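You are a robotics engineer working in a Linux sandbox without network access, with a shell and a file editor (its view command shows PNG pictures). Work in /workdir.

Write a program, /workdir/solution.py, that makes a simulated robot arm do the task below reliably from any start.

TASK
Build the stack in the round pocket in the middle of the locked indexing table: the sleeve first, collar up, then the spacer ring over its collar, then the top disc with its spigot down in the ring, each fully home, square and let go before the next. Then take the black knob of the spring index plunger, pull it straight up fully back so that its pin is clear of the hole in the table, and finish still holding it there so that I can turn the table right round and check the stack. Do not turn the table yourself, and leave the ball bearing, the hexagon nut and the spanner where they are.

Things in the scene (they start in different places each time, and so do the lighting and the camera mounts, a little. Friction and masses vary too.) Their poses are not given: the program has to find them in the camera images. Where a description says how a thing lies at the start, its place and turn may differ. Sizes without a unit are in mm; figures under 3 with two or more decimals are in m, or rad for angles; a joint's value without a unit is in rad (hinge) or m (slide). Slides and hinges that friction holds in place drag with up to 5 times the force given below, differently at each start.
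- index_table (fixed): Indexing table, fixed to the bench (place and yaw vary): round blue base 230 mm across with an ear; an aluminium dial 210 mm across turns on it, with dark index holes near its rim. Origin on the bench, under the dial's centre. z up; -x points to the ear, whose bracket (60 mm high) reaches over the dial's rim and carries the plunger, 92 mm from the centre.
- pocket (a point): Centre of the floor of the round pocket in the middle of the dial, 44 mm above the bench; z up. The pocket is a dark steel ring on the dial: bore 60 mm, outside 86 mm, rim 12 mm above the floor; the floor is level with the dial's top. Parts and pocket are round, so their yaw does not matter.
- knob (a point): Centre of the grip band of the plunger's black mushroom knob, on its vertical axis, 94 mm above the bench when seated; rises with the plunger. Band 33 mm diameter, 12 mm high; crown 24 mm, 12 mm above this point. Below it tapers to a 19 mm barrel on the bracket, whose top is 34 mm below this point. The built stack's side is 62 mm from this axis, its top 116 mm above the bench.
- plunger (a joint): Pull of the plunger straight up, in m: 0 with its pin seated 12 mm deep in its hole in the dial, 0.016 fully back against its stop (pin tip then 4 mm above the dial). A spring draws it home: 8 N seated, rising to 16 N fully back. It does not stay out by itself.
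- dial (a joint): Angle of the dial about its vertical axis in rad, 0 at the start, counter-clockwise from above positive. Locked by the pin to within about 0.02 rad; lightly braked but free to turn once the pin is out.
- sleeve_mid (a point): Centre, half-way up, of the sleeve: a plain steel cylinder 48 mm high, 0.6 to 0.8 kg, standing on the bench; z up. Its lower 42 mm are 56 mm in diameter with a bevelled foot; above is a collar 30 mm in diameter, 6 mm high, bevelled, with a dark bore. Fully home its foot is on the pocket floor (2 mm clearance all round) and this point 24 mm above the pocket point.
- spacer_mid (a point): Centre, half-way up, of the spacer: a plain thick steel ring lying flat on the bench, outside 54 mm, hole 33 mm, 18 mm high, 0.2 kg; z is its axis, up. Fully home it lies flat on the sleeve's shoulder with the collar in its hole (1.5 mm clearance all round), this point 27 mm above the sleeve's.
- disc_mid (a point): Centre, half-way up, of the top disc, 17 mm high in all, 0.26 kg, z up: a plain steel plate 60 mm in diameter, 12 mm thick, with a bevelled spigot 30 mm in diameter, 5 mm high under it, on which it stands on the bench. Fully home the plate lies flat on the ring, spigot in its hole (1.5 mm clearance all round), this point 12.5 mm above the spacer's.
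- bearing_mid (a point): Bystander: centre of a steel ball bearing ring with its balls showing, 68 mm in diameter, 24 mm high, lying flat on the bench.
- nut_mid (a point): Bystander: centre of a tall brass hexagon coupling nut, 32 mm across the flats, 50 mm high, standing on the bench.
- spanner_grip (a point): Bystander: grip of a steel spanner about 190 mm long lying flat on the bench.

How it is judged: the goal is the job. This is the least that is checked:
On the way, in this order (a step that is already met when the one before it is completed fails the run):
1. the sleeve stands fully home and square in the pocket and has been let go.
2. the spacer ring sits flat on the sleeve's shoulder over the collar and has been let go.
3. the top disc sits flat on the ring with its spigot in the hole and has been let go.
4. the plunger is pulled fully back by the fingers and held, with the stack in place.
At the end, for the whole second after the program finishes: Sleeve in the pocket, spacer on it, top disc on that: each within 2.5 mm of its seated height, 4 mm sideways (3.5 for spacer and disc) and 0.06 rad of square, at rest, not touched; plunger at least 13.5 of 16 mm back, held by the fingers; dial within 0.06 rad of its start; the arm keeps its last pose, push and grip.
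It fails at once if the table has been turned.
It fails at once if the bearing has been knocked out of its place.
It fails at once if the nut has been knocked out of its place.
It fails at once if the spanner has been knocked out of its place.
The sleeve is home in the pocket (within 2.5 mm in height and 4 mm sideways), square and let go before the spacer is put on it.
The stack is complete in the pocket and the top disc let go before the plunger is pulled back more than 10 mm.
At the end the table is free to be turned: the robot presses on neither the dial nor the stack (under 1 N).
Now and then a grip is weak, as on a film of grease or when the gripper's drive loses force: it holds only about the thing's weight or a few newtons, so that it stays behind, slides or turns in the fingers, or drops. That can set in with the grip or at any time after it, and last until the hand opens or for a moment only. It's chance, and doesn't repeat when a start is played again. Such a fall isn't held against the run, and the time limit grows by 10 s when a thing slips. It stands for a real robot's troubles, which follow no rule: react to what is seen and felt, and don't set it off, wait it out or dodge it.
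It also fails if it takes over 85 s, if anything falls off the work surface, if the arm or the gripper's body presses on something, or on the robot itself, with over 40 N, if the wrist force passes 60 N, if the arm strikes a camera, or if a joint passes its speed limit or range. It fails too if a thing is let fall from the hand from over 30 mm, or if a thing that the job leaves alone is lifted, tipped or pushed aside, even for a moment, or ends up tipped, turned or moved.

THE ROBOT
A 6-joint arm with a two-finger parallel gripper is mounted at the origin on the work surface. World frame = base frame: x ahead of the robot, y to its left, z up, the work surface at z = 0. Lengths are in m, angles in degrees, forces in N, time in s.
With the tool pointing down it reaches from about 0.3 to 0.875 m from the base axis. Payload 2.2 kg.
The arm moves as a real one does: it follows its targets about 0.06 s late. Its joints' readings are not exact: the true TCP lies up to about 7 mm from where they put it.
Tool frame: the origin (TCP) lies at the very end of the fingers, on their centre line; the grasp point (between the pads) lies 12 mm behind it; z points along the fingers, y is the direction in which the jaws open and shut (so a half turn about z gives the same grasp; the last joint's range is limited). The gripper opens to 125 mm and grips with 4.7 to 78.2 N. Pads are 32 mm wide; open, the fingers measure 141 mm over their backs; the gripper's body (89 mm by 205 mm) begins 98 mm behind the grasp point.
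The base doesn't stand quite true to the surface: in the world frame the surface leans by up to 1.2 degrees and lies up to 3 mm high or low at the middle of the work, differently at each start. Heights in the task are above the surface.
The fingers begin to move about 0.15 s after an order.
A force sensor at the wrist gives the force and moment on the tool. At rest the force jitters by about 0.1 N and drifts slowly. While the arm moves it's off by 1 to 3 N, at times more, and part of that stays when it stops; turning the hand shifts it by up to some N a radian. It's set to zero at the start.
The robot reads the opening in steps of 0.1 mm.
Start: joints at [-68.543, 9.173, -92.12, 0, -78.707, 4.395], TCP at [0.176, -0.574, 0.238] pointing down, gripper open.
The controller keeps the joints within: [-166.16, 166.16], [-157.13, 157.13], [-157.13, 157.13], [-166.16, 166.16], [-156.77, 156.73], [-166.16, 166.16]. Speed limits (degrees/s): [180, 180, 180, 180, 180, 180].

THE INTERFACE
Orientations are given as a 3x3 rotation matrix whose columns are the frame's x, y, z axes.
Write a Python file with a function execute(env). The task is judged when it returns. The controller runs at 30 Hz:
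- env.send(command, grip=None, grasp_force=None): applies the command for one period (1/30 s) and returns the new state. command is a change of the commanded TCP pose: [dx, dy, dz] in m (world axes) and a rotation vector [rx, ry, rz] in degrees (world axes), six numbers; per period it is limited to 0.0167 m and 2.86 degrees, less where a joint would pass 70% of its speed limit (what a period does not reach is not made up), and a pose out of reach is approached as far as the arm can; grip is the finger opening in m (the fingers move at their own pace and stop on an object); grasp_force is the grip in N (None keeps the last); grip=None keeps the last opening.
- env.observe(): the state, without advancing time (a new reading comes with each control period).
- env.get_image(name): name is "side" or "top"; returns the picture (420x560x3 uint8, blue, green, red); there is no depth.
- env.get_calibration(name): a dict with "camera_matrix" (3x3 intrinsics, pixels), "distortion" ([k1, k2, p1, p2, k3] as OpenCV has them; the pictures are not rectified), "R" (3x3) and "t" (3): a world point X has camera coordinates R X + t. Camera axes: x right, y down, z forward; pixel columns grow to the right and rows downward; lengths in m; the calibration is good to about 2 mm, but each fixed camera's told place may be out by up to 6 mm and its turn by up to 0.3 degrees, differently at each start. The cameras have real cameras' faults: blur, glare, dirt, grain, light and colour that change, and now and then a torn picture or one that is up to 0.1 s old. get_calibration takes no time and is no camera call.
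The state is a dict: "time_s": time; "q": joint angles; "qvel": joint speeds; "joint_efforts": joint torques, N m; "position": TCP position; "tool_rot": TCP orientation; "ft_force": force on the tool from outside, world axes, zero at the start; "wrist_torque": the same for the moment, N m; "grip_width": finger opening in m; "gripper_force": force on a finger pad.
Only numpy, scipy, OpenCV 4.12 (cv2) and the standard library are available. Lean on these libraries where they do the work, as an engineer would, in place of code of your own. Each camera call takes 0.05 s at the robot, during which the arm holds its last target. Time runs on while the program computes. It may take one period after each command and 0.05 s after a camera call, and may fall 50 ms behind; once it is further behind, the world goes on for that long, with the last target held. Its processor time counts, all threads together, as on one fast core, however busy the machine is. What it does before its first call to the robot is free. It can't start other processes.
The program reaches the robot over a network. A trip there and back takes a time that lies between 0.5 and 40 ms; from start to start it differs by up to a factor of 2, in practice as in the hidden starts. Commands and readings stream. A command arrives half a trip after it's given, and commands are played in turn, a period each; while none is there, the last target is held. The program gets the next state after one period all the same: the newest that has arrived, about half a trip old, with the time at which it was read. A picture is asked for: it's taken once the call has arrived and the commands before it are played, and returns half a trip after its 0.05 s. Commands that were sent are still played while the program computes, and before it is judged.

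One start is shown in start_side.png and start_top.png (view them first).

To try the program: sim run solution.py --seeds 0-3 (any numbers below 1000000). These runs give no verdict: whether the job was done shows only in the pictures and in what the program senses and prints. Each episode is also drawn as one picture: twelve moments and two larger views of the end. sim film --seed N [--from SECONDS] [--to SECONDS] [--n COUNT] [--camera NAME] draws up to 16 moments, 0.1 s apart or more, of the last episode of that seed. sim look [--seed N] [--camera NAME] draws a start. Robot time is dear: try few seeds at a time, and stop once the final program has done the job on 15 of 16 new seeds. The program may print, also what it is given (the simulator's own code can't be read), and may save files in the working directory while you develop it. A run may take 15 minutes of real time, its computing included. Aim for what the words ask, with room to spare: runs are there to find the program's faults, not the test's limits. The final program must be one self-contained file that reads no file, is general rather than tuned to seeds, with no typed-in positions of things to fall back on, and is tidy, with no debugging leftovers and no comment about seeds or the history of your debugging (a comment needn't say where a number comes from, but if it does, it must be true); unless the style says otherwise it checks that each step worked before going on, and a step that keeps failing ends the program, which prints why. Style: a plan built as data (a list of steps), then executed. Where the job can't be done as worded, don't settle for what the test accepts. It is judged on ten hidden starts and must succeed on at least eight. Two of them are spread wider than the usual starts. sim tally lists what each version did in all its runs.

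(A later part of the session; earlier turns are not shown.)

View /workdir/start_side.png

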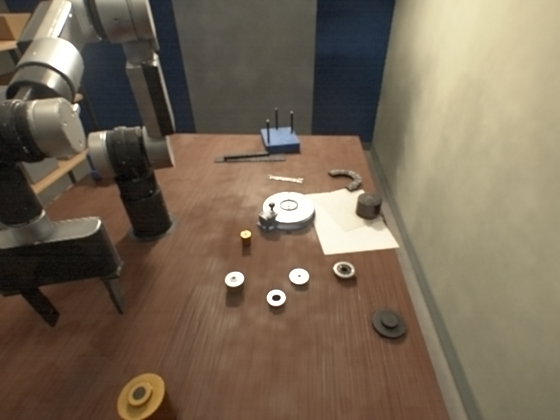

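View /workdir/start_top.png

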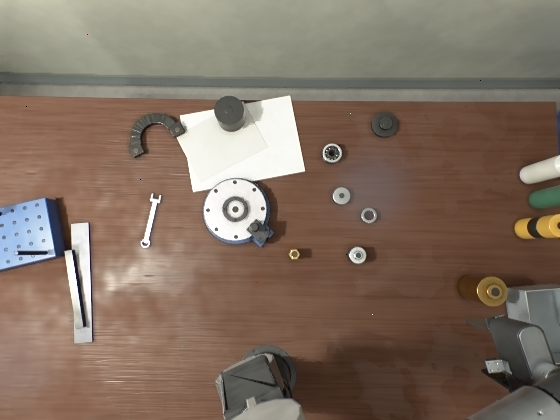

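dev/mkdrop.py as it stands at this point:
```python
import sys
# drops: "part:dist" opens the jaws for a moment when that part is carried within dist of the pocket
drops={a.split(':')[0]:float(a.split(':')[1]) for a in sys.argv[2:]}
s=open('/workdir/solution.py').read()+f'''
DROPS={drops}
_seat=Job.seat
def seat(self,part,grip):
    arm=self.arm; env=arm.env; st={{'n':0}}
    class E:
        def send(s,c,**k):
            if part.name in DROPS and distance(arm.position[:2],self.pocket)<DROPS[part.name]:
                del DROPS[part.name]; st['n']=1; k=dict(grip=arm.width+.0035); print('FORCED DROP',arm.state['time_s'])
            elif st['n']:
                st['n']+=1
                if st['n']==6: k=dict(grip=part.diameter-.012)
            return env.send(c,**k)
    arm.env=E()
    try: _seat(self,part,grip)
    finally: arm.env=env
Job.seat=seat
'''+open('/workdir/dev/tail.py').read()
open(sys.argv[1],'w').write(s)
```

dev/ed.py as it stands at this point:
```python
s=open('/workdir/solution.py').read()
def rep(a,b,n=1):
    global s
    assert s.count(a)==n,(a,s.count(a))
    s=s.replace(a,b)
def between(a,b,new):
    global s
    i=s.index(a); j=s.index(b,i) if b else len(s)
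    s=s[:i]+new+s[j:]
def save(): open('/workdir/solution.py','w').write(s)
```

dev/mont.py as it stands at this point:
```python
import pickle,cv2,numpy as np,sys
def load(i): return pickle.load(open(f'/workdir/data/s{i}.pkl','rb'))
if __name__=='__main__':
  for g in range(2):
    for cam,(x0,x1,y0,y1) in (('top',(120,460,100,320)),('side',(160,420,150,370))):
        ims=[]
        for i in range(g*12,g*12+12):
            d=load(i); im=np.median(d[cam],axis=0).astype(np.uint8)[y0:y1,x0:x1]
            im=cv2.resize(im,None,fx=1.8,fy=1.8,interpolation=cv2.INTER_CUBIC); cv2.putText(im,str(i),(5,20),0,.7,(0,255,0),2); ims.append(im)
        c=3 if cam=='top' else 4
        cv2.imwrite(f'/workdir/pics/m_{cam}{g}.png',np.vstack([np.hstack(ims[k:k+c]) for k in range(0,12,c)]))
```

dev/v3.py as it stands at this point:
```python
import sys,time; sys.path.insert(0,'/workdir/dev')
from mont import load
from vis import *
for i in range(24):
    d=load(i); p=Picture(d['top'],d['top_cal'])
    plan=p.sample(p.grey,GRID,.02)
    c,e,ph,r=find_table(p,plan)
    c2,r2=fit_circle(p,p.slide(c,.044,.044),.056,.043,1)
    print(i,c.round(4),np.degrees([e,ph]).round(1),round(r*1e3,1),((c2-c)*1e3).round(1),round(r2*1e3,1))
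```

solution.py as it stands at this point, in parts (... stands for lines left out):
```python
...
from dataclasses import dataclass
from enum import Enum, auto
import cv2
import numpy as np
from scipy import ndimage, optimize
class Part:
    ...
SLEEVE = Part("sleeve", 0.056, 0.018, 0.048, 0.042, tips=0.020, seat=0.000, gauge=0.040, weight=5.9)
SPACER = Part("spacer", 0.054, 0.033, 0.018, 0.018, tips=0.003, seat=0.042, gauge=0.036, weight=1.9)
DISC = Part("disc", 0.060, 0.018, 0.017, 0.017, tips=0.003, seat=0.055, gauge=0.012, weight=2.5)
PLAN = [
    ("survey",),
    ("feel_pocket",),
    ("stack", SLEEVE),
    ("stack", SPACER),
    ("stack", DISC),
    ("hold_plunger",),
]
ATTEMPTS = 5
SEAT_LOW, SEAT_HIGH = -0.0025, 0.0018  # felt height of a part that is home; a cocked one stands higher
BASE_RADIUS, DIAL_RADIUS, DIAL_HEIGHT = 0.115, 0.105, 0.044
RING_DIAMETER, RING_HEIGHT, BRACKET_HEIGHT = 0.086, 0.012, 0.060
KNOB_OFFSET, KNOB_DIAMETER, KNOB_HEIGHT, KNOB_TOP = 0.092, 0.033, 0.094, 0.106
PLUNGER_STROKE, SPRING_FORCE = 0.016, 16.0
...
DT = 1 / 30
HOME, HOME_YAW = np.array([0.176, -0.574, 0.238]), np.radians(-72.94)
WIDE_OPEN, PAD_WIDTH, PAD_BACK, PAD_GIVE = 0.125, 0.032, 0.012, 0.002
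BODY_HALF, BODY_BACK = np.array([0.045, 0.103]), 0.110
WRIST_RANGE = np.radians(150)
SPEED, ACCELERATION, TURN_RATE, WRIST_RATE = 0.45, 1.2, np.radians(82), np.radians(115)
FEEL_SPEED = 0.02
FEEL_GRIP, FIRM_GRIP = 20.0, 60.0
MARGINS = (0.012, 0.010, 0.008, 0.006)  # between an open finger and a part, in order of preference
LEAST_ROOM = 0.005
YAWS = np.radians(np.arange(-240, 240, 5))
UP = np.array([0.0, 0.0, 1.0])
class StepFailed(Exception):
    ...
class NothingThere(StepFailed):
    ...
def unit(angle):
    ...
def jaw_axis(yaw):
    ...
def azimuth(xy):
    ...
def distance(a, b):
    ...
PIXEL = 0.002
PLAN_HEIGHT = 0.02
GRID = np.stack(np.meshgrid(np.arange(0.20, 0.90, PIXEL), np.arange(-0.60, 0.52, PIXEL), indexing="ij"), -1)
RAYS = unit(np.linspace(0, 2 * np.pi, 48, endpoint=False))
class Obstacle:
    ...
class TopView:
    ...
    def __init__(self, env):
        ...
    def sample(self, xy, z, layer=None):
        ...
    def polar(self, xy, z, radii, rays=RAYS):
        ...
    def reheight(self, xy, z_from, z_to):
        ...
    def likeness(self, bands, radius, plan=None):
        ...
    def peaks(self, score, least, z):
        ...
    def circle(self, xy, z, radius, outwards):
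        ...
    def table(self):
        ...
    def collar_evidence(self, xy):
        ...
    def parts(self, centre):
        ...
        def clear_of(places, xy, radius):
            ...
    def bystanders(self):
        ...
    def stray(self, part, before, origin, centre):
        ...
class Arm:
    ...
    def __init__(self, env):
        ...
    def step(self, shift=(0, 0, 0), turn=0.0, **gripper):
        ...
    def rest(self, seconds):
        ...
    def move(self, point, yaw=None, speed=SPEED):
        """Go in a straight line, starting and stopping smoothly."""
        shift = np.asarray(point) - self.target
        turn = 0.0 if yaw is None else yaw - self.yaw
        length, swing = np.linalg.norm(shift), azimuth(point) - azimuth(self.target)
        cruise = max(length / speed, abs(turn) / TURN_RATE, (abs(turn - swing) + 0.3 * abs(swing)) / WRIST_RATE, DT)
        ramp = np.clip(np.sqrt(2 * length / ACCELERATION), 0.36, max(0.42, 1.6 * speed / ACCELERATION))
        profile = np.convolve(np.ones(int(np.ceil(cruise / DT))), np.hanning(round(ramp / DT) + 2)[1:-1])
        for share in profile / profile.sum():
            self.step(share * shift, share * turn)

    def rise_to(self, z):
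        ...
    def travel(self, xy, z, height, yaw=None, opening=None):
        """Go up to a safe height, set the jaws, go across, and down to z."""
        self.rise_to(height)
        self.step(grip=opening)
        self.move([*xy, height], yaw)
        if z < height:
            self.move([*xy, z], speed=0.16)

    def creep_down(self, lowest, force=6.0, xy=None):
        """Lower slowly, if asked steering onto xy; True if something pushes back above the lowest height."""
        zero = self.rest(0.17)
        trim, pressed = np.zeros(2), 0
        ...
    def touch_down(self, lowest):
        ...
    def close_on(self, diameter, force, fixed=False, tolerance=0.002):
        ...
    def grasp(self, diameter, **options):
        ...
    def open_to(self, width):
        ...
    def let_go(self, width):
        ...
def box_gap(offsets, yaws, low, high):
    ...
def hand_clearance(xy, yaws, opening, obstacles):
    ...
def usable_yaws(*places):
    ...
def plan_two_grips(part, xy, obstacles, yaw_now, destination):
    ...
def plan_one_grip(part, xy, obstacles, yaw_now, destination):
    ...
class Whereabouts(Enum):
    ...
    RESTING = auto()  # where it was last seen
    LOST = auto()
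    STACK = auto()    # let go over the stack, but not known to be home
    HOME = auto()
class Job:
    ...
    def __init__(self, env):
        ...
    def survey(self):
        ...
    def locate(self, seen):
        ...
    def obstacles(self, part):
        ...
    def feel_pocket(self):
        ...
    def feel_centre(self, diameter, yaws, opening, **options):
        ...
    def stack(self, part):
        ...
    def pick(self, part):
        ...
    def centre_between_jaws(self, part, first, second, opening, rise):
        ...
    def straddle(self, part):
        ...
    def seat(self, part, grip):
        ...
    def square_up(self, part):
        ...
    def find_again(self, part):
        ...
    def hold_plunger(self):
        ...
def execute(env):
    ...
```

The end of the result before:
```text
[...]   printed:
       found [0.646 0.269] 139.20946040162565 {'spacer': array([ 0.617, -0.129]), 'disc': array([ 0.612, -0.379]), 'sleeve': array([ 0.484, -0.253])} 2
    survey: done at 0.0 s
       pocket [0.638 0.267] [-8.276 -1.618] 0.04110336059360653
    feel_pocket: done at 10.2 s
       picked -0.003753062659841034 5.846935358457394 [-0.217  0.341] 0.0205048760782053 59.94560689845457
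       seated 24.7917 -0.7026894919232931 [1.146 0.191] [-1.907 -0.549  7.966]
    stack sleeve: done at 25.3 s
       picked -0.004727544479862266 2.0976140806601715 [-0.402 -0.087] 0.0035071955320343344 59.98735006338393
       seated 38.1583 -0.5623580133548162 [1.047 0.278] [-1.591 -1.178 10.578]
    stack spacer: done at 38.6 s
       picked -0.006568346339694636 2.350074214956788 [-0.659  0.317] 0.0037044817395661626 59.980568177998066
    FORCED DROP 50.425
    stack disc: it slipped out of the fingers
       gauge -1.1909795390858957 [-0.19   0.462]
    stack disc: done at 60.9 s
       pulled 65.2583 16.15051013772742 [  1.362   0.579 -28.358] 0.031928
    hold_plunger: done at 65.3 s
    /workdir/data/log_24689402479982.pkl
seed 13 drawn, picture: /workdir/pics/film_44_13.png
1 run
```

```bash
cd /workdir; python3 dev/mkdrop.py dev/d1.py sleeve:0.135; python3 dev/mkdrop.py dev/d2.py spacer:0.13;  python3 dev/mkdrop.py dev/d3.py disc:0.145
(sim run dev/d1.py --seeds 14; sim run dev/d2.py --seeds 15; sim run dev/d3.py --seeds 16) | grep -v -e close -e grips
```

View /workdir/pics/film_43_12.png

```text
seed 14: ran (56.43 s, 0.54 s of it while the program computed)
  peaks (forces smoothed over 0.04 s; joint_speed as a share of its limit): {'wrist_N': 14.48, 'joint_speed': 0.45}
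  printed:
       found [0.663 0.056] 242.13802698365996 {'spacer': array([ 0.646, -0.307]), 'disc': array([ 0.52 , -0.244]), 'sleeve': array([ 0.534, -0.144])} 2
    survey: done at 0.0 s
       pocket [0.662 0.054] [-0.837 -1.511] 0.040763129029862205
    feel_pocket: done at 9.8 s
       picked -0.0026266462413920035 7.427731232497793 [0.079 0.372] 0.020330964534927748 59.99162160920136
    FORCED DROP 19.6667
    stack sleeve: it slipped out of the fingers
       stray None None
    stack sleeve: it lies too far off the stack to centre it
       stray None None
    stack sleeve: it lies too far off the stack to centre it
       stray None None
    stack sleeve: it lies too far off the stack to centre it
       stray None None
    stack sleeve: it lies too far off the stack to centre it
    Stopped: stack sleeve failed 5 times.
    /workdir/data/log_24790904371268.pkl
seed 14 drawn, picture: /workdir/pics/film_45_14.png
1 run
seed 15: ran (71.29 s, 0.33 s of it while the program computed)
  peaks (forces smoothed over 0.04 s; joint_speed as a share of its limit): {'wrist_N': 28.56, 'joint_speed': 0.45}
  printed:
       found [0.577 0.153] 101.65919612344217 {'spacer': array([ 0.365, -0.306]), 'disc': array([ 0.529, -0.468]), 'sleeve': array([ 0.515, -0.258])} 2
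    survey: done at 0.0 s
       pocket [0.573 0.152] [-3.197 -1.277] 0.04071911771674945
    feel_pocket: done at 9.9 s
       picked -0.009759688370881349 6.20841304870848 [ 0.282 -0.354] 0.02016327879643892 59.93902234945381
       seated 23.9833 -0.1726142713414508 [0.996 0.154] [-3.242 -0.154 10.465]
    stack sleeve: done at 24.4 s
       picked -0.010511956077208437 2.152285301218635 [-0.515  0.317] 0.0035906964692297132 59.982614532345906
    FORCED DROP 35.3833
    stack spacer: it slipped out of the fingers
       stray None None
       gauge -0.5865993030643689 [-0.109  0.227]
    stack spacer: done at 51.7 s
       picked -0.013120580981797069 2.604609425257419 [-0.248  0.046] 0.0036227560951389293 59.99521113932133
       seated 65.3 0.09148004684672584 [0.439 0.077] [-3.011 -0.599 11.536]
    stack disc: done at 65.7 s
       pulled 69.9 16.145253554063586 [  1.947  -1.511 -28.439] 0.031928
    hold_plunger: done at 69.9 s
    /workdir/data/log_24910953538056.pkl
seed 15 drawn, picture: /workdir/pics/film_46_15.png
1 run
seed 16: ran (69.34 s, 0.31 s of it while the program computed)
  peaks (forces smoothed over 0.04 s; joint_speed as a share of its limit): {'wrist_N': 32.01, 'joint_speed': 0.54}
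  printed:
       found [0.496 0.155] 153.80793452594986 {'spacer': array([ 0.524, -0.48 ]), 'disc': array([ 0.511, -0.086]), 'sleeve': array([ 0.549, -0.175])} 2
    survey: done at 0.0 s
       pocket [0.495 0.161] [-1.033  6.174] 0.04260710697132667
    feel_pocket: done at 9.7 s
       picked 0.00027443530988002264 6.826057037062705 [-0.122  0.048] 0.0205016826508031 59.9684251943836
       seated 22.8833 -0.8251649256616478 [1.17  0.327] [-2.44   0.427  9.674]
    stack sleeve: done at 23.3 s
       picked 0.0025505228213706325 1.9570207955280507 [-0.392  0.294] 0.003620271140998539 60.00044181134399
       seated 37.1833 -0.8080083371321128 [1.624 0.378] [-1.65   0.035 12.966]
    stack spacer: done at 37.6 s
       picked -4.880360924379955e-05 2.4943462104104226 [-1.002  0.356] 0.003762345674032011 60.000459998846054
    FORCED DROP 47.0833
    stack disc: it slipped out of the fingers
       stray None None
       gauge -0.9875578394301782 [-0.099  0.273]
    stack disc: done at 63.6 s
       pulled 67.95 16.09647128208139 [ -0.542   0.41  -22.007] 0.031928
    hold_plunger: done at 68.0 s
    /workdir/data/log_25035565742807.pkl
seed 16 drawn, picture: /workdir/pics/film_47_16.png
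1 run
```

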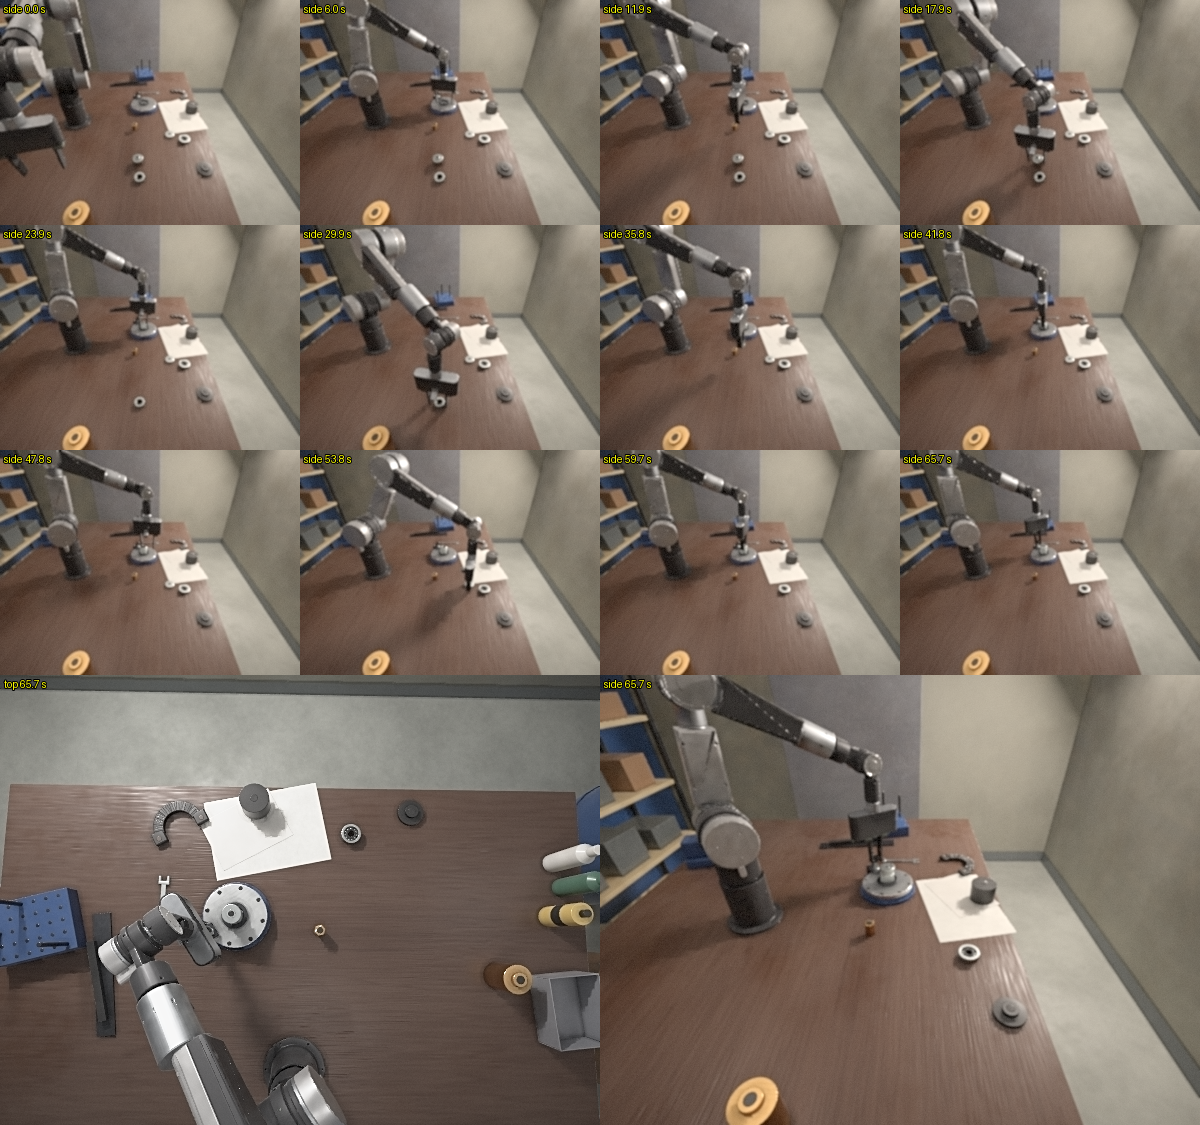

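```bash
cd /workdir; cat > dev/st.py <<'E'
import pickle,sys,cv2,numpy as np
out=[]
for f in sys.argv[1:]:
    log,imgs,cal=pickle.load(open(f,'rb'))
    row=[np.median([i[2] for i in imgs[k:k+5]],0).astype(np.uint8)[120:300,150:380] for k in (0,5)]
    out.append(np.vstack([cv2.resize(r,None,fx=2.8,fy=2.8,interpolation=cv2.INTER_CUBIC) for r in row]))
cv2.imwrite('pics/a.png',np.hstack(out))
E
python3 dev/st.py data/log_24790904371268.pkl data/log_24910953538056.pkl data/log_25035565742807.pkl
```

View /workdir/pics/a.png

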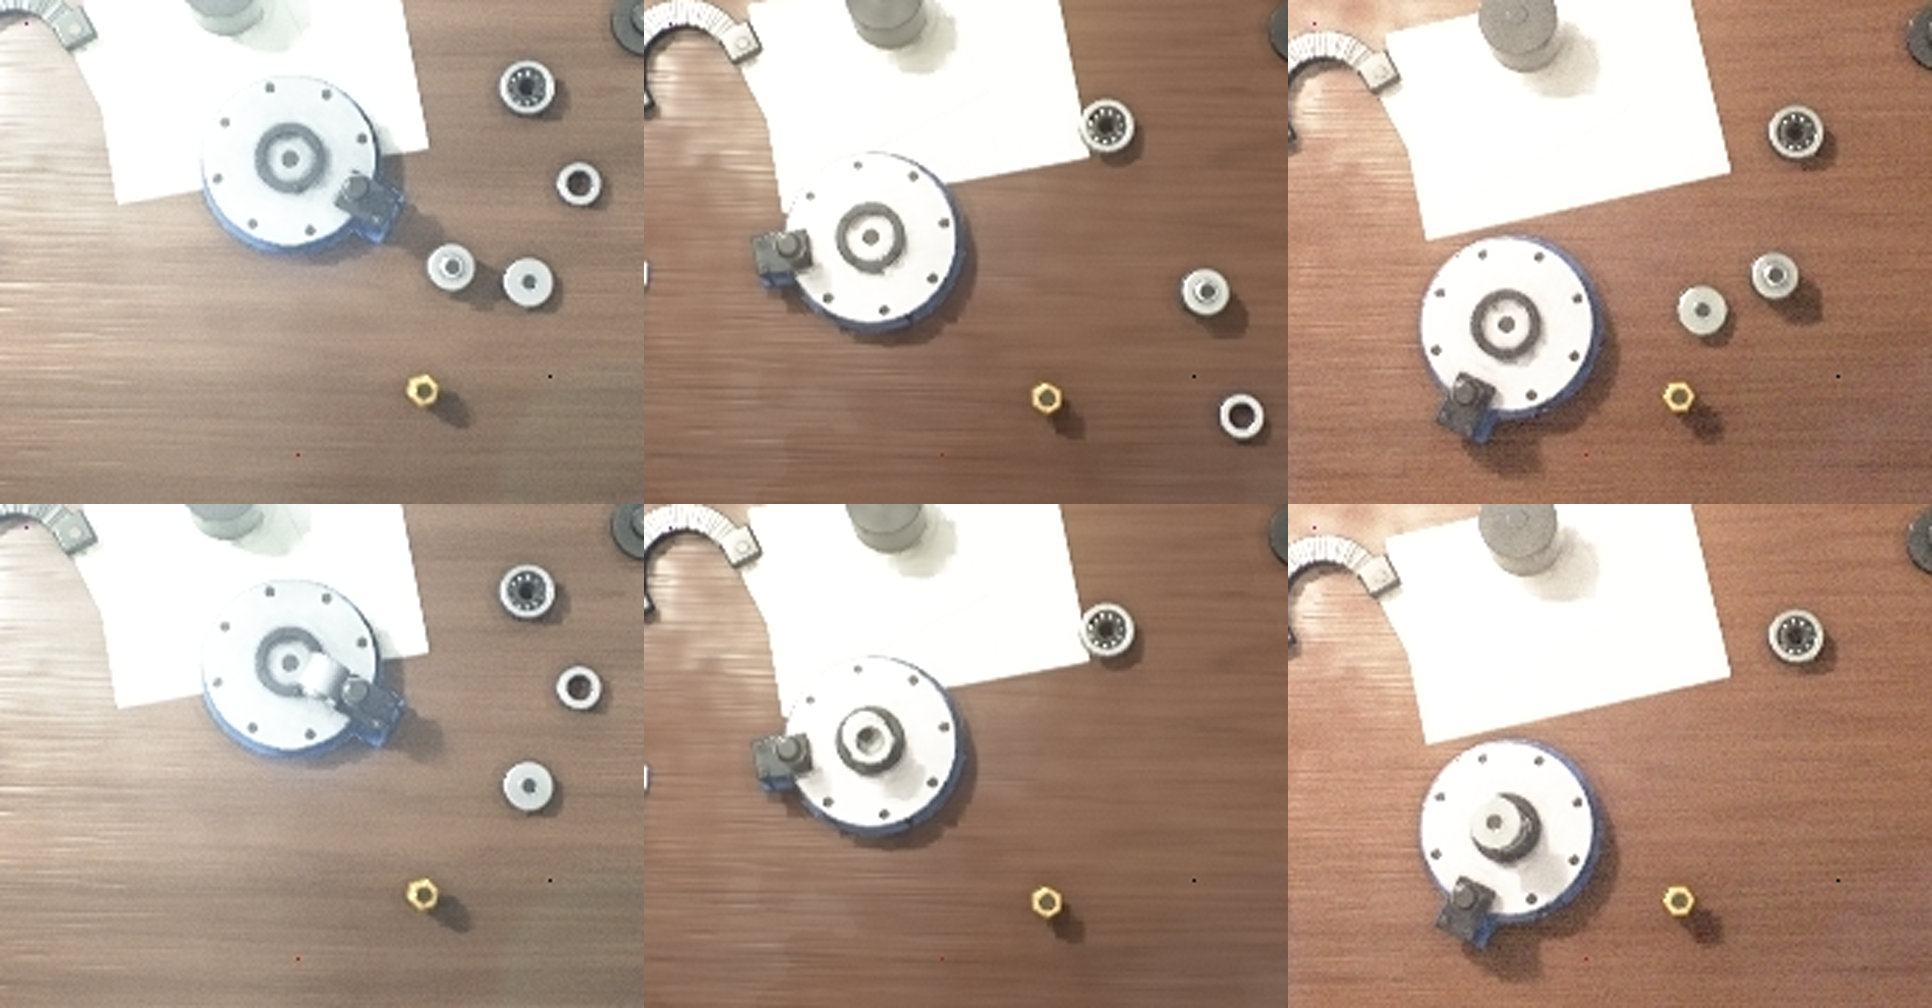

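```bash
cd /workdir; cat > dev/edit5.py <<'E'
from ed import *
rep('0.3 * abs(swing)','0.6 * abs(swing)')
rep('''        self.move([*xy, height], yaw)
''','''        self.move([*xy, height], yaw)
        if distance(self.position, self.target) > 0.008:  # near its limits the controller drops part of a move
            self.rest(0.4)
            goal_yaw, reached = self.yaw, azimuth(self.state["tool_rot"][:, 0])
            self.target, self.yaw = self.position, goal_yaw + (reached - goal_yaw + np.pi) % (2 * np.pi) - np.pi
            print('   RESYNC')  #DBG
            self.move([*xy, height], goal_yaw, speed=0.1)
''')
save()
E
(cd dev; python3 edit5.py)
time (seq 1000 1119 | xargs -P4 -I{} sim look --seed {} --camera top >/dev/null); ls pics | grep -c look_
cat > dev/tl.py <<'E'
import sys,glob; sys.path[:0]=['/workdir/dev','/workdir']
from mont import load
import solution as S, numpy as np, cv2, io, contextlib
np.set_printoptions(precision=2,suppress=True)
cals=[load(i)['top_cal'] for i in range(24)]
cal=dict(cals[0]); from scipy.spatial.transform import Rotation as R
cal['R']=R.from_matrix([c['R'] for c in cals]).mean().as_matrix(); cal['t']=np.mean([c['t'] for c in cals],0)
class Env:
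    def __init__(s,im): s.im=im
    def observe(s): return {}
    def get_image(s,n): return s.im
    def get_calibration(s,n): return cal
rows=[];ims=[]
for f in sorted(glob.glob('pics/look_1???.png')):
    im=cv2.imread(f); j=S.Job(Env(im))
    try:
        with contextlib.redirect_stdout(io.StringIO()): j.survey()
    except S.StepFailed as e: print(f,e); continue
    v=j.first_view
    def top(sc,n,ex=True):
        sc=sc.copy()
        if ex: sc[S.distance(S.GRID,j.centre)<.115]=0
        return np.sort(sc[(sc==cv2.dilate(sc,np.ones((21,21))))])[::-1][:n]
    t=top(v.likeness([(0.010, 0.030), (.043, 1)], 0.056),2,False); r=top(v.likeness([(0.0165, 0.027)], 0.033),2)
    sc=v.likeness([(0.009, 0.0295)], 0.036); sc[S.distance(S.GRID,j.seen[S.SPACER])<.04]=0; p=top(sc,3)
    e=[v.collar_evidence(v.reheight(j.seen[q],q.face,.017)) for q in (S.SLEEVE,S.DISC)]
    sp=[]; seen=dict(j.seen)
    for q in (S.SLEEVE,S.SPACER,S.DISC):
        g=S.plan_two_grips(q,j.seen[q],j.obstacles(q),0,j.centre); sp.append(g[0]*1e3*(-1 if g[-1] else 1)); del j.seen[q]
    rows.append([int(f[-8:-4]),*t,*r,*p,e[0]-e[1],min(sp),len(j.bystanders),np.degrees(j.ear)])
    def px(xy,z): return tuple(int(round(a*1.4)) for a in cv2.projectPoints(np.array([[*xy,z]]),cv2.Rodrigues(cal['R'])[0],cal['t'],cal['camera_matrix'],cal['distortion'])[0].ravel()-[140,120])
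    o=cv2.resize(im[120:310,140:450],None,fx=1.4,fy=1.4)
    for q,c in ((S.SLEEVE,(0,0,255)),(S.SPACER,(0,255,0)),(S.DISC,(255,0,0))): cv2.circle(o,px(seen[q],q.face),17,c,1)
    for b in j.bystanders: cv2.circle(o,px(b.xy,b.height),19,(0,255,255),1)
    cv2.circle(o,px(j.centre+.092*S.unit(j.ear),.1),2,(255,0,255),-1); cv2.putText(o,f[-8:-4],(3,15),0,.5,(0,0,0),1); ims.append(o)
a=np.array(rows); names='seed tab tab2 ring ring2 pl1 pl2 pl3 evid spare nby ear'.split()
for k in range(1,12):
    o=np.argsort(a[:,k]); print(names[k],'low',[(int(a[i,0]),round(float(a[i,k]),2)) for i in o[:4]],'high',[(int(a[i,0]),round(float(a[i,k]),2)) for i in o[-3:]])
w=list(dict.fromkeys([*np.argsort(a[:,1])[:5],*np.argsort(a[:,6])[:5],*np.argsort(a[:,8])[:7],*np.argsort(a[:,9])[:3],*np.argsort(a[:,3])[:3],*range(20)]))[:20]
cv2.imwrite('pics/a.png',np.vstack([np.hstack([ims[i] for i in w[k:k+4]]) for k in range(0,20,4)]))
E
python3 dev/tl.py
```

View /workdir/pics/a.png

```text
122

real	1m44.413s
user	0m5.062s
sys	0m1.212s
Traceback (most recent call last):
  File "/workdir/dev/tl.py", line 38, in <module>
    o=np.argsort(a[:,k]); print(names[k],'low',[(int(a[i,0]),round(float(a[i,k]),2)) for i in o[:4]],'high',[(int(a[i,0]),round(float(a[i,k]),2)) for i in o[-3:]])
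                 ~^^^^^
IndexError: too many indices for array: array is 1-dimensional, but 2 were indexed
```

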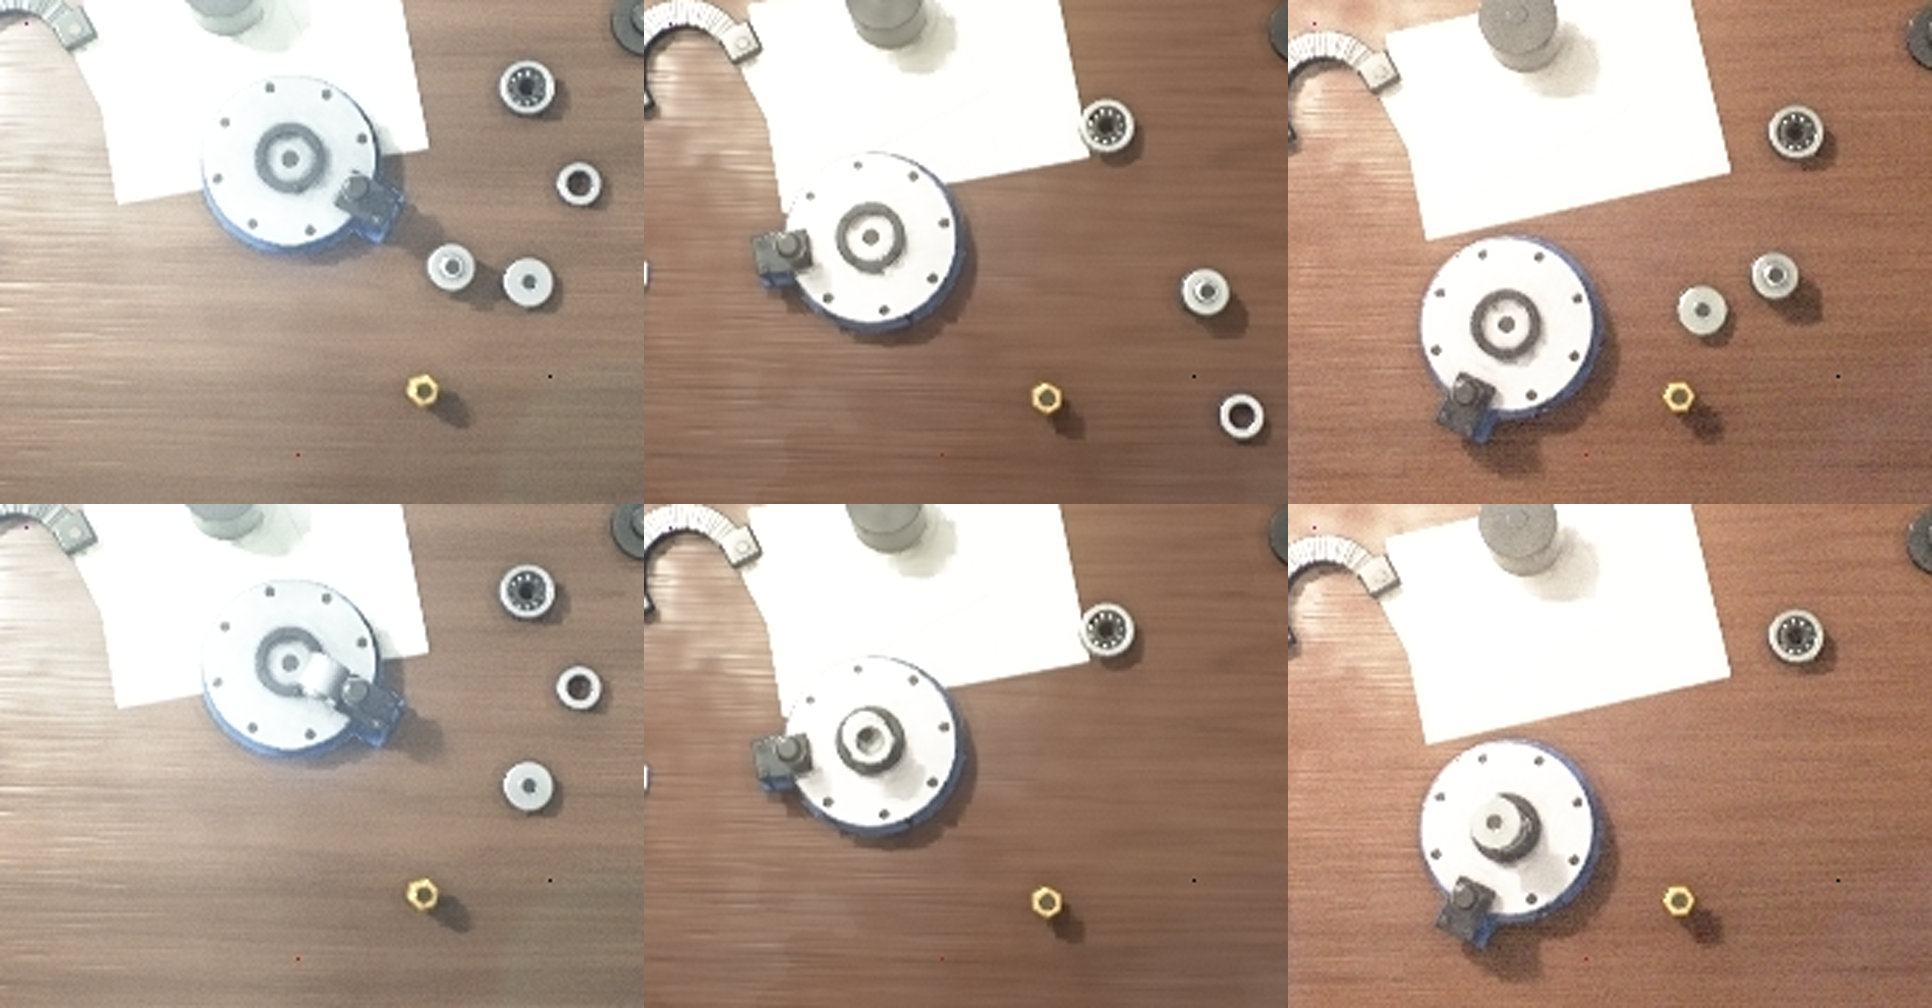

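```bash
cd /workdir; ls pics | grep look_ | head -5; sed -i "s/pics\/look_1???.png/pics\/look_*.png/; s/int(f\[-8:-4\])/int(f[10:-4])/; s/f\[-8:-4\]/f[10:-4]/" dev/tl.py; rm pics/look_1.png; python3 dev/tl.py
```

View /workdir/pics/a.png

```text
look_1.png
look_10.png
look_100.png
look_101.png
look_102.png
pics/look_117.png the three parts are not all to be seen on the bench
pics/look_26.png the three parts are not all to be seen on the bench
tab low [(32, 0.73), (37, 0.74), (51, 0.75), (36, 0.78)] high [(18, 0.93), (112, 0.94), (95, 0.94)]
tab2 low [(71, 0.39), (122, 0.39), (29, 0.4), (25, 0.4)] high [(51, 0.48), (21, 0.49), (9, 0.5)]
ring low [(8, 0.81), (107, 0.85), (32, 0.86), (36, 0.87)] high [(96, 0.96), (47, 0.96), (6, 0.97)]
ring2 low [(39, 0.52), (36, 0.56), (8, 0.57), (7, 0.57)] high [(116, 0.79), (27, 0.79), (59, 0.79)]
pl1 low [(121, 0.86), (122, 0.87), (63, 0.88), (39, 0.88)] high [(50, 0.97), (43, 0.97), (105, 0.97)]
pl2 low [(14, 0.58), (54, 0.69), (51, 0.71), (83, 0.76)] high [(115, 0.93), (96, 0.93), (53, 0.93)]
pl3 low [(111, 0.41), (14, 0.43), (57, 0.43), (95, 0.43)] high [(46, 0.56), (112, 0.59), (20, 0.68)]
evid low [(14, 0.77), (18, 1.67), (112, 1.72), (29, 2.63)] high [(103, 5.71), (13, 6.05), (51, 6.25)]
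spare low [(2, 11.96), (10, 12.0), (101, 12.0), (100, 12.0)] high [(97, 12.0), (98, 12.0), (99, 12.0)]
nby low [(102, 1.0), (56, 1.0), (100, 2.0), (10, 2.0)] high [(91, 3.0), (8, 3.0), (97, 3.0)]
ear low [(118, 94.22), (30, 94.79), (121, 96.11), (103, 96.39)] high [(95, 263.37), (89, 264.48), (17, 265.09)]
```

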